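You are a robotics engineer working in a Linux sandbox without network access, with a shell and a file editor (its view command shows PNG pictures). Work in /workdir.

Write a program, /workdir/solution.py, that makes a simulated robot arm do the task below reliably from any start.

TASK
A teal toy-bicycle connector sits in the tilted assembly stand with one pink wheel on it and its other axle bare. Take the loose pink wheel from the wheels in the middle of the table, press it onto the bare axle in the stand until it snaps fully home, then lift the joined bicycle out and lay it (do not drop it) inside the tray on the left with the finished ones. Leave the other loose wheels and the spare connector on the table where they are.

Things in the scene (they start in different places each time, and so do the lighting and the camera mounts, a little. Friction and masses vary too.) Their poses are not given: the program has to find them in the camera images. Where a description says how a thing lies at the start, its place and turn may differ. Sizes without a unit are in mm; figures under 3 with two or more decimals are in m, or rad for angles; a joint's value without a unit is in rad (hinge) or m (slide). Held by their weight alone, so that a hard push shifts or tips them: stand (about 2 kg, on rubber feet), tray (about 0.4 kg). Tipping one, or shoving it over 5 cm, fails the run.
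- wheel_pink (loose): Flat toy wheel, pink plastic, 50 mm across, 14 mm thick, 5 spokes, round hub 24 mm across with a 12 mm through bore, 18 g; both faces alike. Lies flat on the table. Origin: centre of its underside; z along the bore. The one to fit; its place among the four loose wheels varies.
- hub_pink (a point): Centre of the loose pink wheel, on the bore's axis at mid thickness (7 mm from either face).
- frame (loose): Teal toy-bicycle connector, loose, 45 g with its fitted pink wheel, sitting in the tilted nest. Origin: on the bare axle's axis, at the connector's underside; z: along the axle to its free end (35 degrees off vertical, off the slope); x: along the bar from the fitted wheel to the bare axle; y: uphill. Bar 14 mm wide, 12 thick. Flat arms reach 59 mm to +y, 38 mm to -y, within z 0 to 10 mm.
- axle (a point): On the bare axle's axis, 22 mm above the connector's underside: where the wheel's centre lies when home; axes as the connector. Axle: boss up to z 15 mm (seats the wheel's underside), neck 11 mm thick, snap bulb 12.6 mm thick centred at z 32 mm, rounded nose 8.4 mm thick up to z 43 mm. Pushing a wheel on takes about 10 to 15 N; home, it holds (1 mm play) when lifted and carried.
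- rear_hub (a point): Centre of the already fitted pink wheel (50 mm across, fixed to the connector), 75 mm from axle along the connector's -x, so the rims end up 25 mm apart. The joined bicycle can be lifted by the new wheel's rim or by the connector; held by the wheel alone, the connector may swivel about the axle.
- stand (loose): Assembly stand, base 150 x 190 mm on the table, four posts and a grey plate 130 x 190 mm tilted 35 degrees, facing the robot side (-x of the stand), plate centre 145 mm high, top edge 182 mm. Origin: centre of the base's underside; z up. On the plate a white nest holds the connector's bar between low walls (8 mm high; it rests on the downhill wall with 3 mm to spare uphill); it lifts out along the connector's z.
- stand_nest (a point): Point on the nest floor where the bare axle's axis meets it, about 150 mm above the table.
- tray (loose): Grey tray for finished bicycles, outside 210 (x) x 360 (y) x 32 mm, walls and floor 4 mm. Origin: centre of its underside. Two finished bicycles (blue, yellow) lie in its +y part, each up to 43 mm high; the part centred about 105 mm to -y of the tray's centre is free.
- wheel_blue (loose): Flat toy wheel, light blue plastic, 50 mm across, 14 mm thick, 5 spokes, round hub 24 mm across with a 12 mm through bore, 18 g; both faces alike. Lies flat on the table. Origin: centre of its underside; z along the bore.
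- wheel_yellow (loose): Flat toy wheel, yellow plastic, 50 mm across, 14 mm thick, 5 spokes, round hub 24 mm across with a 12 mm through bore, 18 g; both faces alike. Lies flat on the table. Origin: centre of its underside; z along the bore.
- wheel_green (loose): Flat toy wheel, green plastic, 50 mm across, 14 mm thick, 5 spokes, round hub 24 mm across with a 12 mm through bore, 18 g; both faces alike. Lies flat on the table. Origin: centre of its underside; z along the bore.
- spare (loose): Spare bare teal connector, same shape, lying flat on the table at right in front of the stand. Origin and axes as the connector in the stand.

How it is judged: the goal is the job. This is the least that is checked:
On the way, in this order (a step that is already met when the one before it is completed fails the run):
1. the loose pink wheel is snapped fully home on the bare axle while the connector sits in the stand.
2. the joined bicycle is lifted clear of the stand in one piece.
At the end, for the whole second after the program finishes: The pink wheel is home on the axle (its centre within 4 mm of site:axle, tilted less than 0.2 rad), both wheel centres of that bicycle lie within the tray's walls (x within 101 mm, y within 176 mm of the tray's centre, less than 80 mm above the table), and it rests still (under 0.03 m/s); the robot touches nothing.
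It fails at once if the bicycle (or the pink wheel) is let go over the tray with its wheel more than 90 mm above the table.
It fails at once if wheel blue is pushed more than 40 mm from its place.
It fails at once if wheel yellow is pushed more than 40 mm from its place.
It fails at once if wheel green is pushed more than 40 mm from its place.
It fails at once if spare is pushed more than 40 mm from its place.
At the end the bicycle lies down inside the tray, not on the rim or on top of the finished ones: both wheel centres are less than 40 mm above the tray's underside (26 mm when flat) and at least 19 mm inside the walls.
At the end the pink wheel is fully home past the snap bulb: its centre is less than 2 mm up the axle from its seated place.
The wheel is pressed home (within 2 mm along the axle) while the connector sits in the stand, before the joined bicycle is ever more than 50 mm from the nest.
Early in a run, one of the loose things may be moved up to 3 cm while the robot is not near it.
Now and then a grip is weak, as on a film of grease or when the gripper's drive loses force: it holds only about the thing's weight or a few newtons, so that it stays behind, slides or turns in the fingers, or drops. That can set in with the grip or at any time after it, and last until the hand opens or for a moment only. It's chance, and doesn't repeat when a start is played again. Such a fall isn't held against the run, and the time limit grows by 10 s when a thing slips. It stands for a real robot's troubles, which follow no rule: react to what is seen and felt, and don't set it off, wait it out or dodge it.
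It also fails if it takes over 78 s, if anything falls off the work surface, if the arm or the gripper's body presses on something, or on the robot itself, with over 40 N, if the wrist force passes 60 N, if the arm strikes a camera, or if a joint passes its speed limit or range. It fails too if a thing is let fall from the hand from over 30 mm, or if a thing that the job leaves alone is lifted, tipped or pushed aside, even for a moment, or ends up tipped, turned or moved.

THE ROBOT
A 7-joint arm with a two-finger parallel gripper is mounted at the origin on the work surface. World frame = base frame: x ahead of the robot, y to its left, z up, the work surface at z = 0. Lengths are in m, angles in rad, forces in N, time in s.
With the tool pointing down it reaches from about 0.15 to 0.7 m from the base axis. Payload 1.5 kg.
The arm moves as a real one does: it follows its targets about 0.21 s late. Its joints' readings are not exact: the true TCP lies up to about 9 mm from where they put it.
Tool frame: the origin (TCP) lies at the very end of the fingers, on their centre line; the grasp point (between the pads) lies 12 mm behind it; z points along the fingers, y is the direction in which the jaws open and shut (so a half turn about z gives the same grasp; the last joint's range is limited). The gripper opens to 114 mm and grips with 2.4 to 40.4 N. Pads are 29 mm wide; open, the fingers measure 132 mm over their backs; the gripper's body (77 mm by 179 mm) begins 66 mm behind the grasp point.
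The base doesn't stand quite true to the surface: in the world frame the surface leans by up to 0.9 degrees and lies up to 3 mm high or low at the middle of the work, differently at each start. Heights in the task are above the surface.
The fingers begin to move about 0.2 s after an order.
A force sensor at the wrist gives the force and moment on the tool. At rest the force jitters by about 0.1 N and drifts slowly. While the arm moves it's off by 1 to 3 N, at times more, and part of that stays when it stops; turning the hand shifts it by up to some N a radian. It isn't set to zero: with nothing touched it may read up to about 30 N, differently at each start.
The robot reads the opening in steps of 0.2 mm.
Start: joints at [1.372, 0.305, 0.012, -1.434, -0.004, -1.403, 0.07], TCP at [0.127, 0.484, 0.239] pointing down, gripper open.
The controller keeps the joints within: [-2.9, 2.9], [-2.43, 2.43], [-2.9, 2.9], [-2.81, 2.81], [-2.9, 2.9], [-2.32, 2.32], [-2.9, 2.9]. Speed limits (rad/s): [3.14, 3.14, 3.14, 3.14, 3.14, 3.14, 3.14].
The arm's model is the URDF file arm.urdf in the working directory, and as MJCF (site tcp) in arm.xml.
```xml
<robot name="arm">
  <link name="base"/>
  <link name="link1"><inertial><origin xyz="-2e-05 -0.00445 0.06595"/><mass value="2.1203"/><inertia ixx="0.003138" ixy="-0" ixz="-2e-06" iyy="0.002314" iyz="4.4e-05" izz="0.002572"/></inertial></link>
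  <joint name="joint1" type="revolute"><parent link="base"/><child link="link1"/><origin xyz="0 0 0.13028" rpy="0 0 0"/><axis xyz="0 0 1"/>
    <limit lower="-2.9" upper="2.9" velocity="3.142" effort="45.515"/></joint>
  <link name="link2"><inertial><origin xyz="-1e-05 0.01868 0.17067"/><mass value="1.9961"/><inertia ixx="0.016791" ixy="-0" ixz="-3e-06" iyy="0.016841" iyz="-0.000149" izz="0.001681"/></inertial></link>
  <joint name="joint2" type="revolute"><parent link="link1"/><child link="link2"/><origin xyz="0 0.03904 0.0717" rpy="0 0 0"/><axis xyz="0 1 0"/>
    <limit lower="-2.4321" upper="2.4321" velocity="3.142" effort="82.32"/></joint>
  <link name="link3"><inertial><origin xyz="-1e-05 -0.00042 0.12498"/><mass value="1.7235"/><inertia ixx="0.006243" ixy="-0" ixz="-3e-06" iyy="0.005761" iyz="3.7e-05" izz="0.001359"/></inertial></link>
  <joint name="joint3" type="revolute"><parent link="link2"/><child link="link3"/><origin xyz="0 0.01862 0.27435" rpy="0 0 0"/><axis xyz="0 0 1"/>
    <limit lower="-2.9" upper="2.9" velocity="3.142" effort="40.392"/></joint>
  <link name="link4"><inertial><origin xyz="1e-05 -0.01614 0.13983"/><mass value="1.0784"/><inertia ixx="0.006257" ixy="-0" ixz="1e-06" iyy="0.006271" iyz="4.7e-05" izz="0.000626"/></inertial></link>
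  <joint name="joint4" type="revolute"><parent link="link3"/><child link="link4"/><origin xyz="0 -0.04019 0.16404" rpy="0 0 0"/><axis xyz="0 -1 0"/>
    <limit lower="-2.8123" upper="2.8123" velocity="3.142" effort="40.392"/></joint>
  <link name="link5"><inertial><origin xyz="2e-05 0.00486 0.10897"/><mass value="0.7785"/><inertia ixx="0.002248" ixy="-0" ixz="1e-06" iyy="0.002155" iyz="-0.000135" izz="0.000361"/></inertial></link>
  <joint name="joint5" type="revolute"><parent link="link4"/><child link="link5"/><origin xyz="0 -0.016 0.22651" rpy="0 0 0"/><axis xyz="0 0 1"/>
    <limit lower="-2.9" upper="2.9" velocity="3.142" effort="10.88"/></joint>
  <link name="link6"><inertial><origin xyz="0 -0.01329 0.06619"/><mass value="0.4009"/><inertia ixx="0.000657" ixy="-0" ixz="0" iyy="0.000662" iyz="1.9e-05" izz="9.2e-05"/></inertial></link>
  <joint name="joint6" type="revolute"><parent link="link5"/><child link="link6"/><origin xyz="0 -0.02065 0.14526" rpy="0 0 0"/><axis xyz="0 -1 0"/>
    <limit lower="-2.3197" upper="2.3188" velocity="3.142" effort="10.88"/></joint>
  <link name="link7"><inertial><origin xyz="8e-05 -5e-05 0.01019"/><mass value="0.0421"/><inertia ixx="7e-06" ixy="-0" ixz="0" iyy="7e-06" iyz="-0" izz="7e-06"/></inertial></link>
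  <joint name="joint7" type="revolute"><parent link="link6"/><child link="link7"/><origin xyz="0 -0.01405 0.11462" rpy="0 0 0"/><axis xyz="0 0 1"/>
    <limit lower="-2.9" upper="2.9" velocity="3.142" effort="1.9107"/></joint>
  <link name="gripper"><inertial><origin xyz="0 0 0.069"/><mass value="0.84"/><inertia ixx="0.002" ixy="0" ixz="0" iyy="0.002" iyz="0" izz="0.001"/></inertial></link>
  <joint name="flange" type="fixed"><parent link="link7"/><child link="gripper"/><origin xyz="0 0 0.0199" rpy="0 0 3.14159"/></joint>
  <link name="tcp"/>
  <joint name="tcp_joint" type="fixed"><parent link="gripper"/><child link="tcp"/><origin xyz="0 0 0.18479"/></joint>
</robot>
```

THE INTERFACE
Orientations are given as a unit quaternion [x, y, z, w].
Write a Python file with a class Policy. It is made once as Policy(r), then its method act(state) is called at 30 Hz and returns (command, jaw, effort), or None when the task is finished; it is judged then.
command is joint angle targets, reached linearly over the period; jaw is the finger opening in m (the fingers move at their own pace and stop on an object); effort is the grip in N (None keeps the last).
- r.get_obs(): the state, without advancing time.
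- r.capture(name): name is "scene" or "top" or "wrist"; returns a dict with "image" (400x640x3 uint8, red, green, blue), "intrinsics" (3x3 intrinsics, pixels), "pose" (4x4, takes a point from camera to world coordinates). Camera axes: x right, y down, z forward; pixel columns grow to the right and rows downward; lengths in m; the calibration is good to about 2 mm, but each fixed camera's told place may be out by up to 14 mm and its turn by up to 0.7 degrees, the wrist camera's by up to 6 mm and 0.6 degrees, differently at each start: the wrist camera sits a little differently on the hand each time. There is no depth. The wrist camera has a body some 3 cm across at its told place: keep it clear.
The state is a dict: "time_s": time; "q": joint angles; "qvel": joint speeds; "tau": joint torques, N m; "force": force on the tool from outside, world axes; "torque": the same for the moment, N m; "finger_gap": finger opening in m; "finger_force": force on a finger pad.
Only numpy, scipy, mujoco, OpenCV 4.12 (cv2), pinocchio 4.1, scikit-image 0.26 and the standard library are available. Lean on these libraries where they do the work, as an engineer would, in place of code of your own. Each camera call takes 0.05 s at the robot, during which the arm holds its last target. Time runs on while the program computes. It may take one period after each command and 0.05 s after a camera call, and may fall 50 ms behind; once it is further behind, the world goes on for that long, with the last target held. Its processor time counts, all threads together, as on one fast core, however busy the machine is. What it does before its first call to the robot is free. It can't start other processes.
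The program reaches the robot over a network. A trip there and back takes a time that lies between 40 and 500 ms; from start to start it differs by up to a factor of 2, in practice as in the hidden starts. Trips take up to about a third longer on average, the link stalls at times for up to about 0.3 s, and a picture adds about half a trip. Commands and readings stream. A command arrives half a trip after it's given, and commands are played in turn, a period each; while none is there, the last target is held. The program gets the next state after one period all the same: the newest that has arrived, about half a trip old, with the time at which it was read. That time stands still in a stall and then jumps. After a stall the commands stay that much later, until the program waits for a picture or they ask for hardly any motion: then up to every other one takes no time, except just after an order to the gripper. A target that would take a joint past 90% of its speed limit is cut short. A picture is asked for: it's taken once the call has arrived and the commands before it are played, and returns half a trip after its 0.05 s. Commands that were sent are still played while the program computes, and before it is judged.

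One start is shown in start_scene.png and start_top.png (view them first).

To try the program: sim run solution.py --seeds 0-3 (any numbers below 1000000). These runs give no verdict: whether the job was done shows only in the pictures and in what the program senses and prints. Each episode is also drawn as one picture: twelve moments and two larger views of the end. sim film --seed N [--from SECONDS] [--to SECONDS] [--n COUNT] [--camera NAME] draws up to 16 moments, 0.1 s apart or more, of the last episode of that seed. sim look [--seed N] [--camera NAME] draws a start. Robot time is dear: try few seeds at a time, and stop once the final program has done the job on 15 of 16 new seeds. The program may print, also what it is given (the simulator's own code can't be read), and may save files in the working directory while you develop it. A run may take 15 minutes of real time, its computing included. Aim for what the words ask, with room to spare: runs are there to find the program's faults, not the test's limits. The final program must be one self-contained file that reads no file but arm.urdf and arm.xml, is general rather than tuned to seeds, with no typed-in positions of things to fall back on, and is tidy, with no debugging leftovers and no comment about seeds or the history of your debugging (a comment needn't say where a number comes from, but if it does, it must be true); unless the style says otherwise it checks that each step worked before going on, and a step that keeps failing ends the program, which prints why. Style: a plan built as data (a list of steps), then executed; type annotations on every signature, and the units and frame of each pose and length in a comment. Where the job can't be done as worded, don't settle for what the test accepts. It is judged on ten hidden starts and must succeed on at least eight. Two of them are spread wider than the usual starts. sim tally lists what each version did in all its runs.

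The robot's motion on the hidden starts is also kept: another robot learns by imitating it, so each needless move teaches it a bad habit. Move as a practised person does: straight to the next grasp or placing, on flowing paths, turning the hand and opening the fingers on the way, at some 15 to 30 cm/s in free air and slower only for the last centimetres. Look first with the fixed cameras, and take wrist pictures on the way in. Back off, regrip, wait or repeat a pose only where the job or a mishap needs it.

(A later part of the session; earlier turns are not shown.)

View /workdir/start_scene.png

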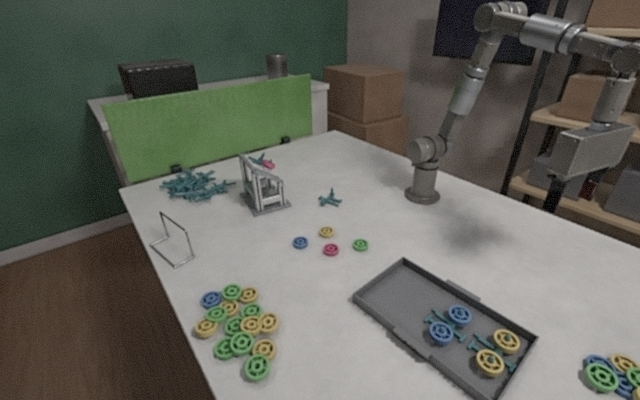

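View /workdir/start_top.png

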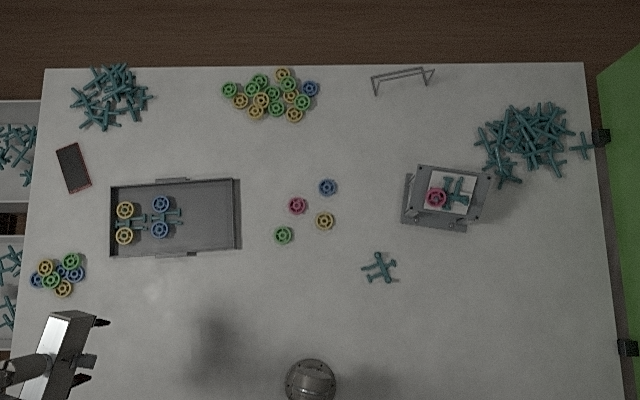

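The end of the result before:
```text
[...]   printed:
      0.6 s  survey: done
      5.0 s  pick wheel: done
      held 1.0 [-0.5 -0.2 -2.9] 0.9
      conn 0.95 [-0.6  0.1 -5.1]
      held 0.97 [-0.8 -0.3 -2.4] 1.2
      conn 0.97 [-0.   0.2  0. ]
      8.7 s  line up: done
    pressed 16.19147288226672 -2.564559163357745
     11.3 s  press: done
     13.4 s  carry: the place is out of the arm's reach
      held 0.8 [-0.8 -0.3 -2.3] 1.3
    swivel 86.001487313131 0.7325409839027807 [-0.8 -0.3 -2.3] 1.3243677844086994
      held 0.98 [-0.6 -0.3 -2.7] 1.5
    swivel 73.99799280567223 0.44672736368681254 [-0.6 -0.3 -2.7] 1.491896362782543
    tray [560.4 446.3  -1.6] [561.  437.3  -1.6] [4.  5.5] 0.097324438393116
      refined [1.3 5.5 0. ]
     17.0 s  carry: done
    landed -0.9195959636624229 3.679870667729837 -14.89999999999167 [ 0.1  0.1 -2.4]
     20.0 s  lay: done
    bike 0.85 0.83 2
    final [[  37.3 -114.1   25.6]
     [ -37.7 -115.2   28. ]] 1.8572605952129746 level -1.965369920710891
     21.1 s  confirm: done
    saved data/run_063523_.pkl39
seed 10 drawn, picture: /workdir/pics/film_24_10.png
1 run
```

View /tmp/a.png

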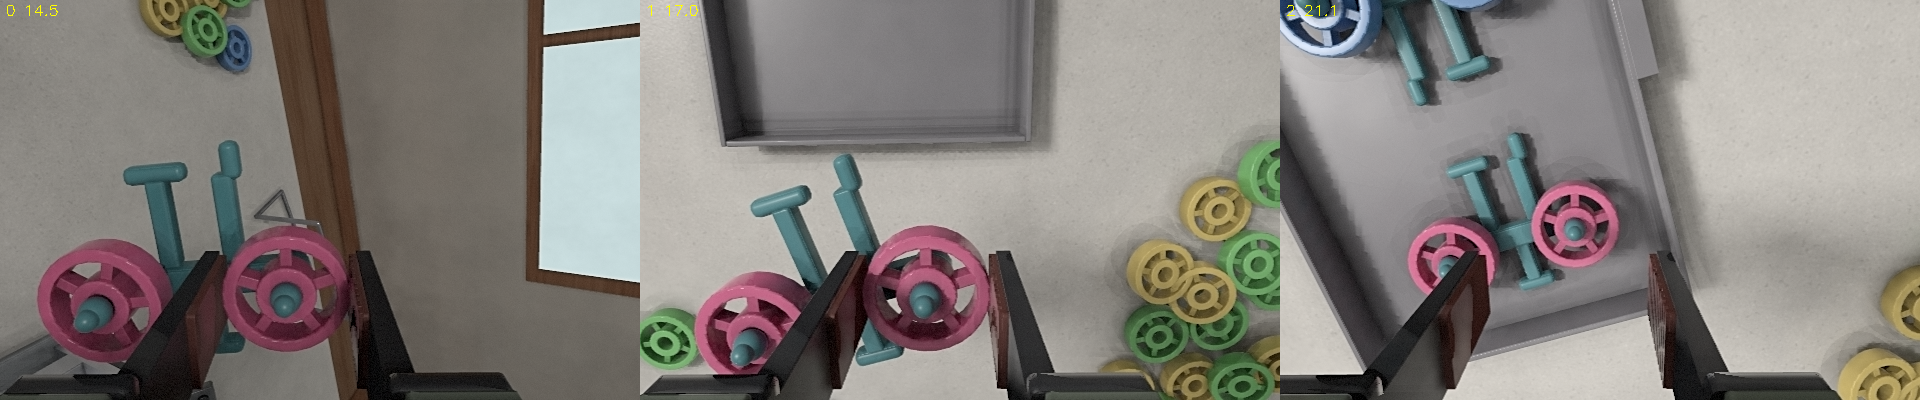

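```bash
cd /workdir; cat > dev/t8.py <<'E'
from show import *
L,P,X=load('-1');print([l[1].round(2).tolist() for l in L if 13.2<l[0]['time_s']<13.5][-1])
np.set_printoptions(precision=2)
rng=np.random.default_rng(0);bad=0;rows=[]
for k in range(150):
    a=Arm(None);a.joints=np.array([1.372,.305,.012,-1.434,-.004,-1.403,.07]);j=Job(a)
    sx,sy,yaw=rng.uniform(.38,.68),rng.uniform(-.5,-.2),rng.uniform(-60,20)
    j.connector=shift(sx,sy,.15)@turn('Z',np.radians(yaw))@NESTED
    j.tray=shift(rng.uniform(.3,.62),rng.uniform(.25,.52))@turn('Z',rng.uniform(-.3,.3))
    while 1:
        w=shift(rng.uniform(.33,.72),rng.uniform(-.2,.15),.007)
        if j.stand_clearance(w[None,:3,3])[0]>.055 and apply(np.linalg.inv(j.tray),w[:3,3])[1]<-.23:break
    Q=[];clr=[];extra=0
    def go(r,*A,chk=False,**K):
        global extra
        n=len(Q)
        for _ in a.follow(r,*A,**K):
            Q.append(a.joints.copy())
            if chk: clr.append(j.stand_clearance(apply(a.target,HAND)).min())
        extra+=len(Q)-n-len(r.timed(A[0] if A else CRUISE,K.get('leave',(0,CRUISE)),(0,CRUISE)))
    stage=''
    try:
        g,room=j.choose_grasp(w,np.zeros((0,3)),heading(j.wheel_on_axle(0)[:3,0]))
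        stage='look';go(j.route_to_look(g@shift(z=-.1)),chk=1);go(Route.through(a.target,[],g),chk=1)
        stage='view';go(j.route_away(j.tool_on_axle(SEAT_Z+LOOK_HEIGHT,x=-.02),.015,(.15,.95)),chk=1)
        stage='press';go(Route.through(a.target,[],j.tool_on_axle(.06)),.15);go(Route.through(a.target,[],j.tool_on_axle(.012)),.05)
        stage='carry';s=apply(j.tray,(.0375,-.215,0));go(j.route_away(hand_down((*s[:2],.16),heading(j.tray[:3,1])),.025,(.2,.85)),leave=(.018,.1))
        stage='lay';s=apply(j.tray,(.0375,-.114,0));go(Route.through(a.target,[],hand_down((*s[:2],.02),heading(j.tray[:3,1])+.4)))
        stage='ok'
    except Mishap: pass
    Q=np.array(Q);rows.append((np.abs(Q[:,5]).min(),np.abs(Q[:,6]).max(),np.abs(Q[:,4]).max(),min(clr),room,extra,np.abs(np.diff(Q,axis=0)).max()*30))
    if stage!='ok' or rows[-1][0]<.15 or extra>0 or min(clr)<.012: print(stage,np.array([sx,sy,yaw]),w[:2,3],j.tray[:2,3],np.array(rows[-1]).round(3).tolist(),Q[-1])
print(np.percentile(rows,[0,5,50,95,100],axis=0).round(3).tolist())
E
python dev/t8.py
```

```text
[-0.17, -0.0, 0.09, -2.11, -0.22, -0.06, -1.23]
ok [  0.54  -0.29 -23.89] [ 0.42 -0.19] [0.56 0.48] [0.381, 1.672, 0.184, 0.0, 0.0, 0.0, 1.385] [ 0.5   0.93  0.2  -0.97 -0.17 -1.26 -1.45]
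ok [  0.52  -0.22 -35.02] [ 0.34 -0.15] [0.54 0.33] [0.385, 2.624, 0.582, 0.033, 0.046, 10.0, 2.209] [ 0.28  0.75  0.21 -1.33 -0.16 -1.08 -1.62]
ok [  0.46  -0.24 -34.2 ] [ 0.37 -0.15] [0.45 0.28] [0.329, 1.533, 0.476, 0.0, 0.0, 0.0, 1.244] [ 0.27  0.54  0.16 -1.72 -0.11 -0.89 -1.53]
[[0.31, 1.036, 0.131, 0.0, 0.0, 0.0, 0.659], [0.333, 1.264, 0.173, 0.028, 0.028, 0.0, 0.769], [0.583, 2.206, 0.523, 0.043, 0.097, 0.0, 1.104], [0.872, 2.571, 0.748, 0.072, 0.224, 0.0, 1.632], [0.986, 2.641, 0.855, 0.072, 0.285, 10.0, 2.336]]
```

```bash
cd /workdir; sed -i "s/mid=pose_of((.56,-.1,.28),a.target\[:3,:3\])/mid=hand_down((.5,-.02,.25),0.)/; s/pose_of((.64,-.05,.27))@turn('ZYX',np.pi\/2,0,-1.95)/pose_of((.48,-.03,.25))@turn('ZYX',0,0,-2.0)/; s/hand_down((.56,-.05,.25),np.pi\/2)/hand_down((.45,-.05,.22),0.)/" dev/flip.py; sim run dev/flip.py --seeds 10; python - <<'E'
import sys;sys.path.insert(0,'dev')
from show import *
sheet(load('-1')[1][5:])
E
```

View /tmp/a.png

```text
seed 10: ran (30.18 s, 0.39 s of it while the program computed)
  peaks (forces smoothed over 0.04 s; joint_speed as a share of its limit): {'wrist_N': 19.51, 'joint_speed': 0.61}
  printed:
      0.6 s  survey: done
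      5.1 s  pick wheel: done
      held 1.0 [-0.6 -0.2 -2.6] 0.8
      conn 0.95 [-0.5  0.2 -5.4]
      held 0.98 [-0.8 -0.2 -2.2] 1.1
      conn 0.97 [-0.   0.3  0.2]
      8.7 s  line up: done
    pressed 16.164216565748415 -2.5266738600623686
     11.3 s  press: done
     18.6 s  carry: forced drop
    bike 0.76 0.6 14
    bike 0.24 0.41 161
    bike 0.84 0.86 153
    tray [560.4 446.3  -1.3] [564.  437.6  -1.3] [4. 4.] 0.10024364292621613
      refined [-3.9  5.5  0. ]
     24.6 s  carry: done
    landed 1.6806251782518211 3.3329224560790234 1.200000000001401 [0. 0. 0.]
     27.5 s  lay: done
    bike 0.75 0.57 13
    bike 0.25 0.46 169
    bike 0.85 0.91 152
    final [[ -36.6 -104.3   23.8]
     [  37.7 -114.4   23.2]] 152.0993239110141 level 37.894822291952764
     28.7 s  confirm: done
    saved data/run_063743_.pkl39
seed 10 drawn, picture: /workdir/pics/film_25_10.png
1 run
```

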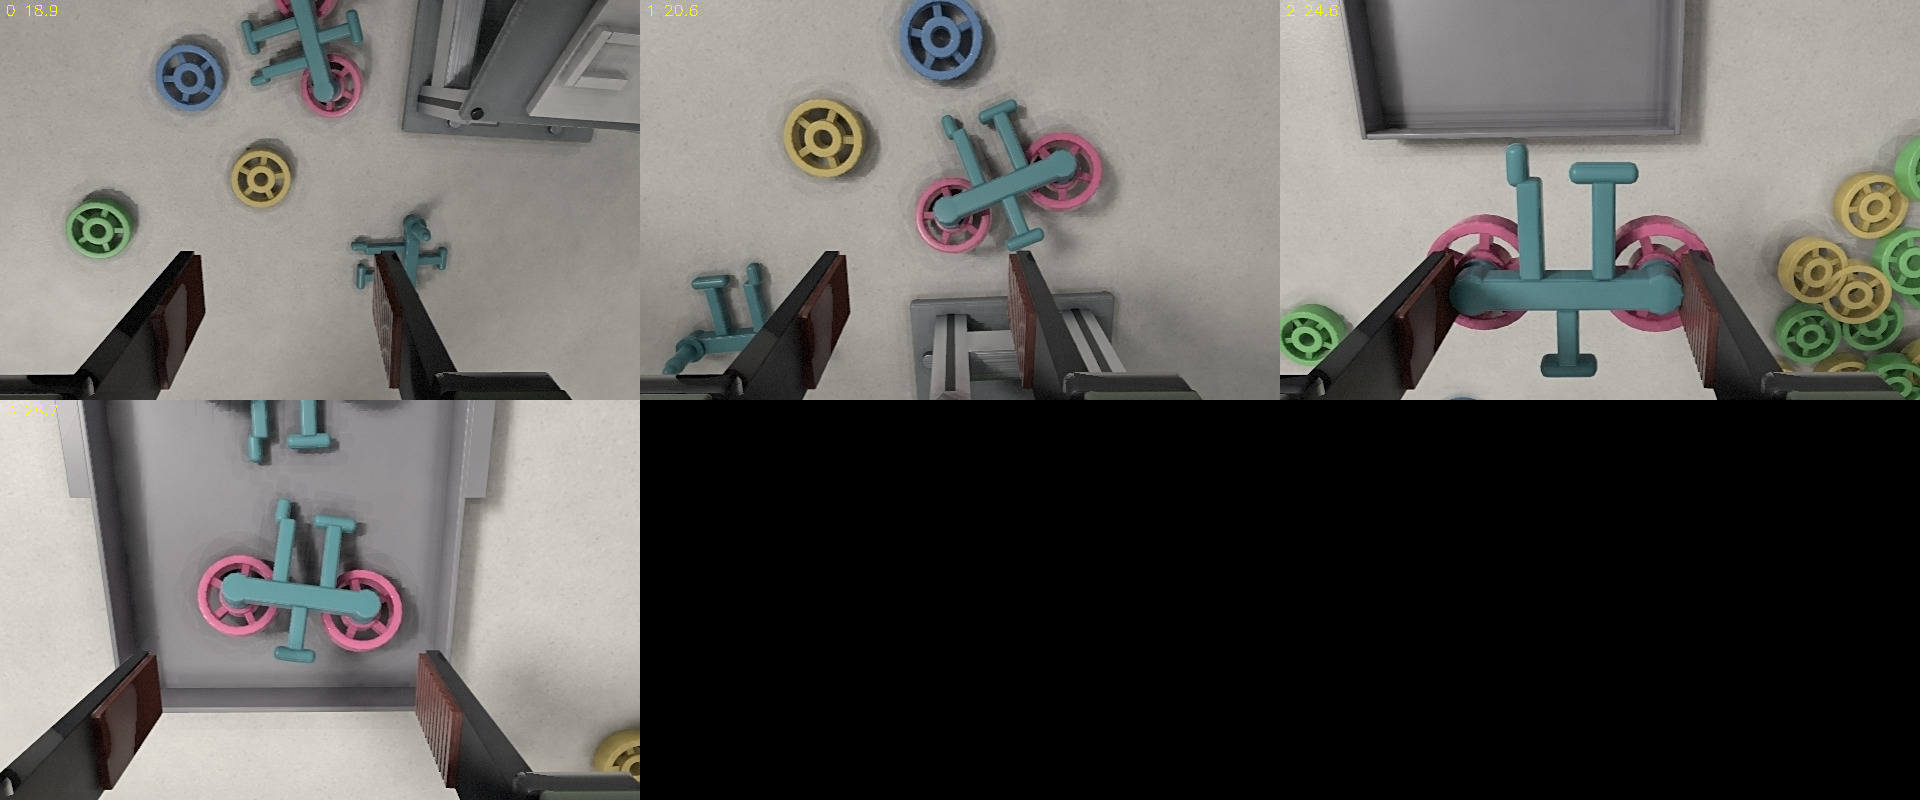

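```bash
cd /workdir; cat > dev/audit.py <<'E'
from show import *
import io,contextlib
def pic(c,X):
    T=c['pose']@np.linalg.inv(X['told']);return Picture(c['image'],c['intrinsics'],T@X['mount'],T)
for f in sorted(glob.glob('data/run_*'))[int(sys.argv[1]):]:
    L,P,X=load(f);j=Job(Arm(None));j.connector=X['connector'];j.table=X['tray'][2,3];j.arm.state=P[-1]['st'];p=pic(P[-1],X)
    if P[-1]['name']!='wrist':continue
    with contextlib.redirect_stdout(io.StringIO()): b=j.see_bicycle(p)
    if b is None or lean(b)>1: print(f,'-');continue
    hid=j.hand_mask(p);z=[relative(b,fit_shape(p,WHEEL,b@shift(x,0,SEAT_Z),[.005]*3+[.01,.01,1e-4],(4,3,2,2),hid).pose)[2,3]*1e3 for x in (0,-.075)]
    C=X['connector'];T=np.array([fk(l[0]['q']) for l in L]);Fo=np.array([l[0]['force'] for l in L]);t=np.array([l[0]['time_s'] for l in L])
    r=(np.linalg.inv(C)@T@X['held'])[:,:3,3];i=np.where((np.hypot(r[:,0],r[:,1])<.005)&(r[:,2]<.056))[0];i=i[:np.argmin(r[i,2])+1];Fc=(Fo[i]-Fo[i[0]])@C[:3,:3]
    k=P[-2]['i'];h=Fo[k+45:,2]
    print(f[9:],'new-rear z %.1f'%(z[0]-z[1]),'snap %.1f'%Fc[r[i,2]>.023,2].max(),'side %.1f'%np.hypot(*Fc[r[i,2]>.023,:2].T).max(),'touch %.0f'%(h.max()-np.median(h)),'hubs',apply(relative(X['tray'],b),[(0,0,SEAT_Z),REAR_HUB]).ravel()*1e3)
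E
python dev/audit.py 4; cat solution.py | sed -n '/--- motion/,$p'; awk 'length>110' solution.py | wc -l
```

```text
061912_.pkl240 new-rear z 0.3 snap 3.9 side 0.9 touch 17 hubs [  37.4 -113.8   27.5  -37.6 -116.3   28.6]
061914_.pkl642 new-rear z 0.3 snap 4.7 side 1.7 touch 25 hubs [  37.5 -113.8   26.9  -36.9 -123.1   27.2]
061915_.pkl320 new-rear z -0.4 snap 4.2 side 0.9 touch 21 hubs [  38.  -114.1   27.7  -37.  -117.    28.1]
061919_.pkl724 new-rear z 0.5 snap 4.9 side 1.5 touch 14 hubs [  37.9 -114.1   27.8  -37.1 -113.9   30.7]
062118_.pkl91 new-rear z -1.1 snap 3.6 side 1.4 touch 13 hubs [  37.5 -114.2   26.8  -37.4 -118.2   27.6]
062229_.pkl336 new-rear z -1.6 snap 3.7 side 1.1 touch 7 hubs [  35.2 -114.8   29.6  -39.7 -111.2   31.5]
data/run_062315_.pkl39 -
062718_.pkl39 new-rear z -3.1 snap 4.4 side 1.3 touch 11 hubs [-38.2 -93.1  27.1  36.8 -92.5  25. ]
062933_.pkl684 new-rear z -0.1 snap 4.1 side 1.7 touch 14 hubs [  37.2 -114.8   25.6  -37.8 -117.3   26. ]
062940_.pkl705 new-rear z -0.8 snap 5.0 side 1.2 touch 10 hubs [  37.9 -113.6   29.5  -37.  -117.3   29.7]
062943_.pkl125 new-rear z 0.4 snap 4.1 side 1.4 touch 8 hubs [  37.2 -114.    23.4  -37.6 -108.3   25.9]
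063108_.pkl39 new-rear z 0.6 snap 5.1 side 0.9 touch 9 hubs [  37.  -114.1   25.6  -38.  -114.    27.9]
063140_.pkl224 new-rear z -1.2 snap 24.4 side 5.2 touch 26 hubs [-35.7 -92.1  31.2  39.3 -94.2  31.4]
063326_.pkl319 new-rear z 0.3 snap 5.0 side 1.5 touch 18 hubs [-36.8 -92.3  24.9  38.2 -93.2  26.4]
063334_.pkl336 new-rear z -0.4 snap 3.7 side 1.5 touch 31 hubs [-35.9 -91.4  28.6  39.1 -92.6  27.9]
063523_.pkl39 new-rear z 0.7 snap 4.4 side 1.2 touch 9 hubs [  37.3 -114.1   25.6  -37.7 -115.2   28. ]
data/run_063743_.pkl39 -
# ------------------------------------------------------------------------------------ motion

CRUISE = 0.28                        # m/s in free air
TURN_RATE = 1.5                      # rad/s of the hand
ACCELERATION = 0.9                   # m/s^2
JOINT_RATE = 2.4                     # rad/s
GRIP = 32.0                          # N
JOINT_MARGIN = 0.05                  # rad kept from the ends of the ranges


class Mishap(Exception):
    """A step did not work; the message says why."""


@dataclass(frozen=True)
class Route:
    """A smooth tool path (world), sampled evenly along its length."""
    positions: Array                 # m
    angles: Array                    # rad: ZYX Euler angles away from pointing down

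    @classmethod
    def through(cls, start: Array, corners: Sequence[Array], goal: Array,
                turning: tuple[float, float] = (0.0, 1.0)) -> Route:
        """From pose to pose (world), rounding corners (world, m), and turning the hand between
        two fractions of the way."""
        control = np.array([start[:3, 3], *corners, goal[:3, 3]])
        degree = min(2, len(control) - 1)
        knots = np.r_[[0] * degree, np.linspace(0, 1, len(control) - degree + 1), [1] * degree]
        curve = BSpline(knots, control, degree)(np.linspace(0, 1, 400))
        along = np.r_[0, np.cumsum(np.linalg.norm(np.diff(curve, axis=0), axis=1) + 1e-9)]
        share = np.linspace(0, 1, 150)
        positions = np.column_stack([np.interp(share * along[-1], along, axis) for axis in curve.T])
        first, last = (Rotation.from_matrix((pose @ FLIP)[:3, :3]).as_euler("ZYX")
                       for pose in (start, goal))
        turned = np.clip((share - turning[0]) / (turning[1] - turning[0]), 0, 1)
        turned = (turned + turned * turned * (3 - 2 * turned)) / 2
        return cls(positions, first + turned[:, None] * (last - first))

    def poses(self, stations: Array) -> Array:
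        """Tool poses (world) at fractional sample numbers."""
        table = np.c_[self.positions, self.angles]
        rows = np.column_stack([np.interp(stations, np.arange(len(table)), c) for c in table.T])
        poses = np.tile(np.eye(4), (len(rows), 1, 1))
        poses[:, :3, 3] = rows[:, :3]
        poses[:, :3, :3] = Rotation.from_euler("ZYX", rows[:, 3:]).as_matrix()
        return poses @ FLIP

    def timed(self, speed: float, leave: tuple[float, float], arrive: tuple[float, float]) -> Array:
        """The sample number reached in each period, at up to speed (m/s); leave and arrive are a length (m)
        at either end of the route and the speed (m/s) allowed on it."""
        lengths = np.linalg.norm(np.diff(self.positions, axis=0), axis=1) + 1e-9
        turns = np.linalg.norm(np.diff(self.angles, axis=0), axis=1)
        along = np.cumsum(lengths)
        limit = np.minimum(speed, TURN_RATE * lengths / (turns + 1e-12))
        for near, slow in ((along <= leave[0], leave[1]), (along >= along[-1] - arrive[0], arrive[1])):
            limit[near] = np.minimum(limit[near], slow)
        ways = np.diff(self.positions, axis=0) / lengths[:, None]
        bends = gaussian_filter1d(np.linalg.norm(np.gradient(ways, axis=0), axis=1) / lengths, 2.0)
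        limit = np.minimum(limit, np.sqrt(ACCELERATION / (bends + 1e-6)))
        limit[[0, -1]] = np.minimum(limit[[0, -1]], np.sqrt(ACCELERATION * lengths[0] / 2))
        gaps = np.abs(along[:, None] - along)
        speeds = np.sqrt((limit ** 2 + 2 * ACCELERATION * gaps).min(axis=1))
        times = np.r_[0, np.cumsum(lengths / speeds)]
        ticks = np.arange(-1, times[-1] / PERIOD + 2) * PERIOD
        stations = gaussian_filter1d(np.interp(ticks, times, np.arange(len(times))), 1.0, mode="nearest")
        return np.r_[stations[1:-1], len(times) - 1]


class Arm:
    """The robot: its latest state, its present command, and motions that update the command."""

    def __init__(self, robot: Any) -> None:
        self.model = mujoco.MjModel.from_xml_path("arm.xml")
        self.data = mujoco.MjData(self.model)
        self.robot = robot
        self.state: dict[str, Any] = {}
        self.joints = np.zeros(7)            # commanded (rad)
        self.jaw = 0.114                     # commanded opening (m)
        self.effort = GRIP                   # commanded grip (N)
        self.told_mount = np.eye(4)          # wrist camera in the tool frame, as reported
        self.mount = np.eye(4)               # the same, as calibrated

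    def forward(self, joints: Array) -> Array:
        """Tool pose (world) at joint angles (rad)."""
        self.data.qpos[:] = joints
        mujoco.mj_kinematics(self.model, self.data)
        site = self.data.site("tcp")
        return pose_of(site.xpos, site.xmat.reshape(3, 3))

    @property
    def target(self) -> Array:
        """Commanded tool pose (world)."""
        return self.forward(self.joints)

    @property
    def tool(self) -> Array:
        """Measured tool pose (world)."""
        return self.forward(self.state["q"])

    @property
    def gap(self) -> float:
        """Measured opening (m)."""
        return float(self.state["finger_gap"])

    def inverse(self, pose: Array) -> Array:
        """Joint angles (rad) for a tool pose (world) near the commanded one, elbow kept up."""
        joints, jacobian = self.joints.copy(), np.zeros((6, 7))
        posture = -0.03 * joints * (np.arange(7) == 2)
        for _ in range(3):
            now = self.forward(joints)
            mujoco.mj_comPos(self.model, self.data)
            mujoco.mj_jacSite(self.model, self.data, jacobian[:3], jacobian[3:], self.model.site("tcp").id)
            error = np.r_[pose[:3, 3] - now[:3, 3],
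                          Rotation.from_matrix(pose[:3, :3] @ now[:3, :3].T).as_rotvec()]
            joints += posture + jacobian.T @ np.linalg.solve(
                jacobian @ jacobian.T + 1e-4 * np.eye(6), error - jacobian @ posture)
            joints = joints.clip(*(self.model.jnt_range + (JOINT_MARGIN, -JOINT_MARGIN)).T)
            posture[:] = 0
        if distance(self.forward(joints), pose) > 5 * MM:
            raise Mishap("the place is out of the arm's reach")
        return joints

    def step_to(self, pose: Array) -> Motion:
        """Command a nearby tool pose (world), in one period unless a joint would be too fast."""
        start, end = self.joints, self.inverse(pose)
        count = max(1, int(np.ceil(np.abs(end - start).max() / (JOINT_RATE * PERIOD))))
        for joints in np.linspace(start, end, count + 1)[1:]:
            self.joints = joints
            yield

    def follow(self, route: Route, speed: float = CRUISE, leave: tuple[float, float] = (0, CRUISE),
               arrive: tuple[float, float] = (0, CRUISE), until: Callable[[], bool] = lambda: False,
               brake: bool = False) -> Motion:
        """Run along a route (see Route.timed); returns whether `until` cut it short, in which case
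        the hand stops at once, or within the next few centimetres if it is to brake."""
        stations = route.timed(speed, leave, arrive)
        for tick, pose in enumerate(route.poses(stations)):
            if until():
                slowing = tick - 1 + np.cumsum(np.linspace(0.9, 0.1, 7))
                for last in route.poses(np.interp(slowing, np.arange(len(stations)), stations)) if brake else ():
                    yield from self.step_to(last)
                return True
            yield from self.step_to(pose)
        return False

    def ease_off(self) -> Motion:
        """Take the command back to where the hand is, so that it stops leaning on anything."""
        if distance(self.target, self.tool) > MM:
            yield from self.follow(Route.through(self.target, [], self.tool), speed=0.08)

    def wait(self, until: Callable[[], bool], limit: float) -> Motion:
        """Hold the command until a condition is met, for at most limit (s); returns whether it was."""
        for _ in range(round(limit / PERIOD)):
            if until():
                return True
            yield
        return until()

    def look(self, camera: str) -> Picture:
        """Take a picture; a wrist picture gets the calibrated camera pose."""
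        shot = self.robot.capture(camera)
        self.state = self.robot.get_obs()
        if camera != "wrist":
            return Picture(shot["image"], shot["intrinsics"], shot["pose"])
        tool = shot["pose"] @ np.linalg.inv(self.told_mount)
        return Picture(shot["image"], shot["intrinsics"], tool @ self.mount, tool)

    def calibrate(self) -> None:
        """Find the wrist camera's place on the hand, with the arm at rest and the fingers open."""
        shot = self.robot.capture("wrist")
        self.state = self.robot.get_obs()
        mount = calibrate_wrist(Picture(shot["image"], shot["intrinsics"], shot["pose"], self.tool), self.gap)
        if mount is None:
            raise Mishap("the wrist camera does not see the fingertips")
        self.told_mount, self.mount = relative(self.tool, shot["pose"]), mount


# ------------------------------------------------------------------------------------ the job

JAW_ROOM = 16 * MM                   # the jaws open this much wider than what they grip
FINGER_SWEEP = np.array([15 * MM, WHEEL_RADIUS + JAW_ROOM / 2 + 9 * MM])  # tool x, y: open round a wheel
GRIP_DEPTH = 4 * MM                  # the fingertips pass a wheel's mid plane by this
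LOOK_HEIGHT = 0.10                   # m from a wheel to the fingertips for a picture of it
CARRY_HEIGHT = 0.16                  # m from the table to the fingertips on reaching the tray
AIM_Z = 60 * MM                      # connector frame: wheel's centre for the last look
PRESS_SPEED = 0.024                  # m/s
SEAT_FORCE = 16.0                    # N: more than the snap takes
PRESS_LIMIT = 30.0                   # N
TOUCH_FORCE = 3.0                    # N
TOUCH_SPEED = 0.010                  # m/s
LIGHT_GRIP = 5.0                     # N: holds the bicycle, but yields when it meets the floor
MAX_TURN = 0.4                       # rad that a wheel may turn in the fingers and still be fitted
MAX_TWIST = 1.85                     # rad from the arm's bearing to the hand's x axis at the stand
RESTING_ROLLS = np.array([0, 148, -148])  # degrees about its bar at which a bicycle can lie
NOMINAL_HOLD = shift(z=-GRIP_DEPTH) @ FLIP  # tool frame: a wheel gripped as planned


class Job:
    """What is known about the scene, and the steps and recoveries that use it."""

    def __init__(self, arm: Arm) -> None:
        self.arm = arm
        self.table = 0.0                     # world z (m) of the table
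        self.wheel = np.eye(4)               # world: the wheel to be picked up next
        self.clutter = np.zeros((0, 3))      # world (m): points of other things round it
        self.free_spot = np.zeros(3)         # world (m): where the loose wheel lay on the table
        self.connector = np.eye(4)           # world: the connector as it sits in the stand
        self.tray = np.eye(4)                # world
        self.width = 2 * WHEEL_RADIUS        # m: of what is, or is to be, between the fingers
        self.held = NOMINAL_HOLD             # tool frame: the wheel in the fingers
        self.swivel = np.eye(4)              # wheel frame: the connector hanging from that wheel
        self.overturned: Array | None = None  # tool frame: the connector, if held upside down
        self.top_corrected = False           # whether the top camera's offset has been taken out

    # -- what is felt and seen

    def lost_grip(self) -> bool:
        return abs(self.arm.gap - self.width) > 6 * MM

    def hand_mask(self, picture: Picture, with_wheel: bool = False) -> Array:
        """Pixels of a wrist picture that the hand, and the held wheel, cover."""
        bodies = finger_blocks(self.arm.gap) + [apply(self.held, disc(0, 26.5, (-7, 7)))] * with_wheel
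        mask = picture.cover(apply(picture.tool, body) for body in bodies)
        mask[-28:] = 1  # the fingers' rail
        return mask

    def see_held_wheel(self, picture: Picture) -> None:
        """Measure where the wheel sits in the fingers."""
        hidden, spread = self.hand_mask(picture), [3 * MM, MM, 3 * MM, 0.01, 0.05, 1e-4]
        fit = fit_shape(picture, WHEEL, picture.tool @ self.held, spread, (5, 3, 2), hidden)
        if fit.support < 0.8:
            slid = [shift(x, 0, z) for x in np.arange(-16, 17, 2) * MM for z in np.arange(-36, 7, 2) * MM]
            poses = (np.array(slid)[:, None] @ spins(np.arange(-75, 76, 15), "Y")).reshape(-1, 4, 4)
            guess = best_match(picture, WHEEL, picture.tool @ poses @ FLIP, hidden).pose
            spread = [5 * MM, MM, 5 * MM, 0.01, 0.2, 1e-4]
            moved = fit_shape(picture, WHEEL, guess, spread, (8, 8, 5, 3, 2), hidden)
            fit = moved if moved.support > fit.support + 0.15 else fit
        if fit.support < 0.55:
            raise Mishap("the wheel is not seen in the fingers")
        self.held = relative(picture.tool, fit.pose)

    def see_connector(self, picture: Picture, search: bool) -> None:
        """Measure the pose of the connector in the stand, past the held wheel."""
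        hidden = self.hand_mask(picture, with_wheel=not self.lost_grip())
        guess = find_connector(picture, hidden) if search else self.connector
        if guess is not None:
            spread = [0.01] * 3 + [0.02, 0.02, 0.1] if search else [3 * MM] * 3 + [0.01] * 3
< truncated lines 265-513 >
...l=self.lost_grip, brake=True)):
            raise Mishap("the bicycle slipped out of the fingers")
        picture = arm.look("wrist")
        if self.overturned is None:
            self.see_held_wheel(picture)
            if not self.see_swivel(picture):
                raise Mishap("the connector is not seen on the lifted wheel")
        bicycle = picture.tool @ self.hanging()
        hidden = self.hand_mask(picture) | picture.cover(apply(bicycle, part) for _, part in BICYCLE.solids)
        hidden = cv2.dilate(hidden, np.ones((9, 9), np.uint8))
        guess = shift(z=self.table - self.tray[2, 3]) @ self.tray
        tray, contrast = find_tray(picture, guess, 0.066, np.radians(np.arange(-9, 10, 1.5)), 3 * MM, hidden)
        if contrast < 0.025:
            raise Mishap("the wrist camera does not see the tray")
        self.tray = refine_tray(picture, tray, hidden)

    def hanging(self) -> Array:
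        """Pose (tool frame) of the carried bicycle's connector."""
        return self.held @ self.swivel if self.overturned is None else self.overturned

    def see_swivel(self, picture: Picture) -> bool:
        """Measure how the connector hangs from the held wheel; returns whether it is there."""
        wheel = picture.tool @ self.held
        match = best_match(picture, HALF_BICYCLE, wheel @ shift(z=-SEAT_Z) @ spins(np.arange(0, 360, 2)),
                           self.hand_mask(picture, with_wheel=True))
        self.swivel = relative(wheel, match.pose)
        return match.support > 0.1

    def lay(self) -> Motion:
        """Lower the bicycle, bar across the tray, until it stands on the floor, and let go."""
        arm = self.arm
        start = arm.target
        level, underside = self.overturned, NOSE_Z  # tool frame: the connector, were it lying flat
        if level is None:
            level, underside = pose_of(self.held[:3, 3]) @ FLIP @ self.swivel, 0.0
        bar = heading((start @ level)[:3, 0])
        twist = (heading(self.tray[:3, 0]) - bar + np.pi / 2) % np.pi - np.pi / 2
        goal = hand_down((0, 0, 0), heading(start[:3, 0]) + twist)
        goal[:3, 3] = apply(self.tray, TRAY_FREE + (0, 0, TRAY_WALL)) \
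            - apply(goal @ level, BICYCLE_MIDDLE + (0, 0, underside))
        # A bicycle that has sagged in the fingers meets the floor with its far end, and is then
        # swung flat about that end in a light grip.
        far_end = REAR_HUB - (WHEEL_RADIUS, 0, WHEEL_HALF)
        sag = apply(goal @ level, far_end) - apply(goal @ self.hanging(), far_end)
        sagged = sag[2] > 25 * MM
        near = goal[:3, 3] + (0, 0, 8 * MM)
        if sagged:
            arm.effort = LIGHT_GRIP
            corners = [near + sag + (0, 0, 0.05), near + sag, near + sag, near + sag * (0, 0, 0.9)]
        else:
            corners = [near + (0, 0, up) for up in (0.085, 0.04, 0.04)]
        route = Route.through(start, corners, pose_of(near, goal[:3, :3]), (0, 0.35 if sagged else 0.6))
        rest = arm.state["force"][2]

        def load() -> float:
            return float(arm.state["force"][2] - rest)

        if (yield from arm.follow(route, arrive=(np.linalg.norm(sag) * 1.3, 0.08) if sagged else (0, CRUISE),
                                  until=lambda: self.lost_grip() or load() > 12)):
            problem = "slipped out of the fingers" if self.lost_grip() else "met something on the way down"
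            yield from arm.ease_off()
            raise Mishap(f"the bicycle {problem}")
        airborne = load()

        def landed() -> bool:
            nonlocal airborne
            if arm.tool[2, 3] > near[2] + MM:
                airborne = load()
            return load() > min(airborne + TOUCH_FORCE, 9.0) or self.lost_grip()

        arm.effort = LIGHT_GRIP
        yield from arm.follow(Route.through(arm.target, [], shift(z=-14 * MM) @ goal), TOUCH_SPEED, until=landed)
        if arm.tool[2, 3] > goal[2, 3] + 15 * MM:
            yield from arm.ease_off()
            raise Mishap("the bicycle slipped or met something above the tray's floor")
        arm.jaw = self.width + JAW_ROOM
        yield from arm.ease_off()
        yield from self.release()

    def confirm(self) -> Motion:
        """Raise the hand and see that the whole bicycle lies in the tray."""
        arm = self.arm
        if arm.target[2, 3] < self.table + LOOK_HEIGHT:
            goal = arm.target @ shift(z=-LOOK_HEIGHT)
            yield from arm.follow(Route.through(arm.target, [], goal), leave=(10 * MM, 0.1))
        picture = arm.look("wrist")
        found = self.see_bicycle(picture)
        if found is None:
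            raise Mishap("the bicycle is not seen where it was laid")
        if not self.in_tray(found):
            raise Mishap("the bicycle does not lie flat inside the tray")

    def in_tray(self, bicycle: Array) -> bool:
        """Whether a connector pose (world) has both wheels down on the tray's floor."""
        hubs = apply(relative(self.tray, bicycle), [(0, 0, SEAT_Z), REAR_HUB])
        inside = np.abs(hubs[:, :2]) < TRAY_HALF - TRAY_WALL - 22 * MM
        return bool(inside.all() and (hubs[:, 2] < TRAY_WALL + SEAT_Z + 12 * MM).all()
                    and abs(hubs[0, 2] - hubs[1, 2]) < 7 * MM)

    def see_bicycle(self, picture: Picture) -> Array | None:
        """Pose (world) of the joined bicycle's connector in a wrist picture."""
        hidden, wheels = self.hand_mask(picture), self.sightings(picture, joined=True)
        if not wheels:
            return None
        best = Fit(np.eye(4), 0.0)
        for roll in spins(RESTING_ROLLS, "X"):
            about = np.concatenate([spins(np.arange(0, 360, 4)) @ roll @ shift(x, 0, -SEAT_Z)
                                    for x in (0, WHEELBASE)])
            guess = best_match(picture, BICYCLE, np.concatenate([wheel @ about for wheel in wheels]), hidden)
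            fit = fit_shape(picture, BICYCLE, guess.pose, [0.015] * 3 + [0.15] * 3, (12, 8, 5, 3, 2, 2), hidden)
            best = max(best, fit, key=lambda option: option.support)
            if best.support > 0.72:
                break
        return best.pose if best.support > 0.58 else None

    def sightings(self, picture: Picture, joined: bool) -> list[Array]:
        """Rough poses (world) of the pink wheels in a picture, on the stand's plate or on the
        table; until the bicycle is joined, the connector's own wheel is left out."""
        hidden = None if picture.tool is None else self.hand_mask(picture)
        level = shift(z=self.table + (SEAT_Z if joined else WHEEL_HALF))
        plate = self.connector @ shift(z=SEAT_Z)
        poses = []
        for centre in find_wheels(picture, "pink", level, hidden):
            ray, to_hub = (point - picture.pose[:3, 3] for point in (centre, apply(self.connector, REAR_HUB)))
            if not joined and np.linalg.norm(np.cross(ray, to_hub)) < 38 * MM * np.linalg.norm(ray):
                continue
            x, y, _ = apply(np.linalg.inv(plate), picture.on_plane(picture.project(centre), plate))
            if abs(x + WHEELBASE / 2) < 0.10 and abs(y) < 0.08:
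                poses.append(self.wheel_on_axle(SEAT_Z, x, y))
            elif centre[0] > 0 and 0.18 < np.hypot(*centre[:2]) < REACH:
                poses.append(pose_of(centre))
        return poses

    # -- recoveries; each returns the name of the step to go on with

    def take_stock(self) -> Motion:
        """Let the arm and the fingers come to rest; returns whether the fingers hold anything."""
        arm = self.arm
        if arm.jaw > 0:
            return False
        yield from arm.wait(lambda: arm.gap < 3 * MM or (
            arm.state["finger_force"] > 0.1 and distance(arm.tool, arm.target) < 2 * MM), 1.5)
        return arm.gap >= 3 * MM

    def search(self, joined: bool) -> Motion:
        """Find a pink wheel again, or the bicycle if joined, with whichever camera sees it."""
        arm = self.arm
        arm.jaw = 2 * WHEEL_RADIUS + JAW_ROOM
        for cameras in (("wrist", "top", "scene"), ("wrist", "top")):
            for camera in cameras:
                picture = arm.look(camera)
                seen = self.sightings(picture, joined)
                if seen:
                    self.wheel = seen[0]
                    self.clutter = np.zeros((0, 3)) if joined else find_clutter(picture, self.wheel)
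                    return
            aside = arm.target[:3, 3] * 0.28 / np.hypot(*arm.target[:2, 3])
            yield from arm.follow(self.route_to_look(hand_down((*aside[:2], 0.3), heading(aside) + 1.0)))
        raise Mishap(f"no camera sees the {'bicycle' if joined else 'loose wheel'}")

    def put_down(self, place: Array) -> Motion:
        """Lower whatever is in the fingers to just above a place (world, m) and let go."""
        arm = self.arm
        goal = hand_down(place + (0, 0, 0.022), heading(arm.target[:3, 0]))
        yield from arm.follow(self.route_to_look(goal @ shift(z=-LOOK_HEIGHT)))
        arm.effort = LIGHT_GRIP
        yield from arm.follow(Route.through(arm.target, [], goal), speed=0.08)
        yield from self.release()
        yield from arm.follow(Route.through(arm.target, [], goal @ shift(z=-LOOK_HEIGHT)))

    def recover_wheel(self) -> Motion:
        """Get the loose wheel back into a good grip."""
        arm = self.arm
        if (yield from self.take_stock()):
            picture = arm.look("wrist")
            if self.try_to(self.see_held_wheel, picture):
                z = self.on_axle(picture.tool @ self.held)
                if z is not None:
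                    yield from self.regrip_on_axle(z)
                    return "press"
                if lean(self.held @ FLIP) <= MAX_TURN:
                    return "line up"
            yield from self.put_down(self.free_spot)
        yield from self.search(joined=False)
        return "pick wheel"

    def recover_bicycle(self) -> Motion:
        """Get the bicycle back into a good grip, unless it already lies in the tray."""
        arm = self.arm
        if (yield from self.take_stock()):
            if self.overturned is not None and not self.lost_grip():
                return "carry"
            picture = arm.look("wrist")
            if self.try_to(self.see_held_wheel, picture):
                if self.see_swivel(picture):
                    return "carry"
                if lean(self.held @ FLIP) <= MAX_TURN:
                    return "line up"
            yield from self.put_down(apply(self.tray, TRAY_FREE + (0, 0, TRAY_WALL)))
        yield from self.search(joined=True)
        picture = yield from self.look_at_wheel()
        found = self.see_bicycle(picture)
        if found is None:
            raise Mishap("the bicycle does not lie so that it can be gripped")
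        if self.in_tray(found):
            return "confirm"
        if lean(found) > np.pi / 2:
            yield from self.grip_overturned(found)
            return "carry"
        wheel = found @ shift(z=SEAT_Z)
        own = picture.cover(apply(found, part) for _, part in BICYCLE.solids)
        clutter = find_clutter(picture, wheel, self.hand_mask(picture) | cv2.dilate(own, np.ones((13, 13), np.uint8)))
        across_bar = found[:3, 1] * np.sign(found[:3, 1] @ self.tray[:3, 1])
        grasp, room = self.choose_grasp(wheel, clutter, heading(across_bar))
        if room < MM:
            raise Mishap("there is no room for the fingers round the bicycle's wheel")
        yield from self.close_in(grasp)
        return "carry"

    def grip_overturned(self, bicycle: Array) -> Motion:
        """Take a bicycle that lies on its wheels (connector pose, world) by the ends of its bar."""
        arm = self.arm
        grasps = bicycle @ shift(-WHEELBASE / 2, 0, 11 * MM) @ spins(np.array([90, -90]))
        bearing = heading(bicycle[:3, 3])
        usable = [grasp for grasp in grasps if abs(heading(grasp[:3, 0]) - bearing) < 2.5
                  and self.stand_clearance(apply(grasp, HAND_BODY)).min() > 5 * MM]
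        if not usable or lean(bicycle @ FLIP) > 0.8:
            raise Mishap("there is no room for the hand at the overturned bicycle")
        grasp = min(usable, key=lambda pose: abs(heading(pose[:3, 0]) - heading(arm.target[:3, 0])))
        self.width, self.overturned = BAR_LENGTH, relative(grasp, bicycle)
        arm.jaw = self.width + JAW_ROOM
        yield from self.close_in(grasp)

    @staticmethod
    def try_to(measure: Callable[[Picture], None], picture: Picture) -> bool:
        """Whether a measurement could be made."""
        try:
            measure(picture)
        except Mishap:
            return False
        return True


# ------------------------------------------------------------------------------------ the plan

@dataclass(frozen=True)
class Step:
    name: str
    run: Callable[[Job], Motion]             # raises Mishap if the step did not work
    recover: Callable[[Job], Motion] | None  # returns the name of the step to go on with
    attempts: int = 5


PLAN = [
    Step("survey", Job.survey, None),
    Step("pick wheel", Job.pick_wheel, Job.recover_wheel),
    Step("line up", Job.line_up, Job.recover_wheel),
    Step("press", Job.press, Job.recover_wheel),
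    Step("carry", Job.carry, Job.recover_bicycle),
    Step("lay", Job.lay, Job.recover_bicycle),
    Step("confirm", Job.confirm, Job.recover_bicycle),
]


def execute(plan: Sequence[Step], job: Job) -> Motion:
    """Run the steps in order, recovering from mishaps until a step has used up its attempts."""
    names = [step.name for step in plan]
    failures: Counter[str] = Counter()
    index, recovering = 0, False
    while index < len(plan):
        step = plan[index]
        try:
            if recovering:
                index = names.index((yield from step.recover(job)))
            else:
                yield from step.run(job)
                print(f"{job.arm.state['time_s']:5.1f} s  {step.name}: done")
                index += 1
            recovering = False
        except Mishap as mishap:
            print(f"{job.arm.state['time_s']:5.1f} s  {step.name}: {mishap}")
            failures[step.name] += 1
            if failures[step.name] >= step.attempts:
                print(f"Stopped: '{step.name}' keeps failing, last because {mishap}.")
                return
            recovering = step.recover is not None


class Policy:
    def __init__(self, r: Any) -> None:
        self.arm = Arm(r)
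        self.job = Job(self.arm)
        self.progress = execute(PLAN, self.job)

    def act(self, state: dict[str, Any]) -> tuple[Array, float, float] | None:
        """One control period: joint targets (rad), jaw opening (m) and grip (N), or None when done."""
        if not self.arm.state:
            self.arm.joints = np.array(state["q"])
        self.arm.state = state
        try:
            next(self.progress)
        except StopIteration:
            return None
        return self.arm.joints, self.arm.jaw, self.arm.effort
5
```

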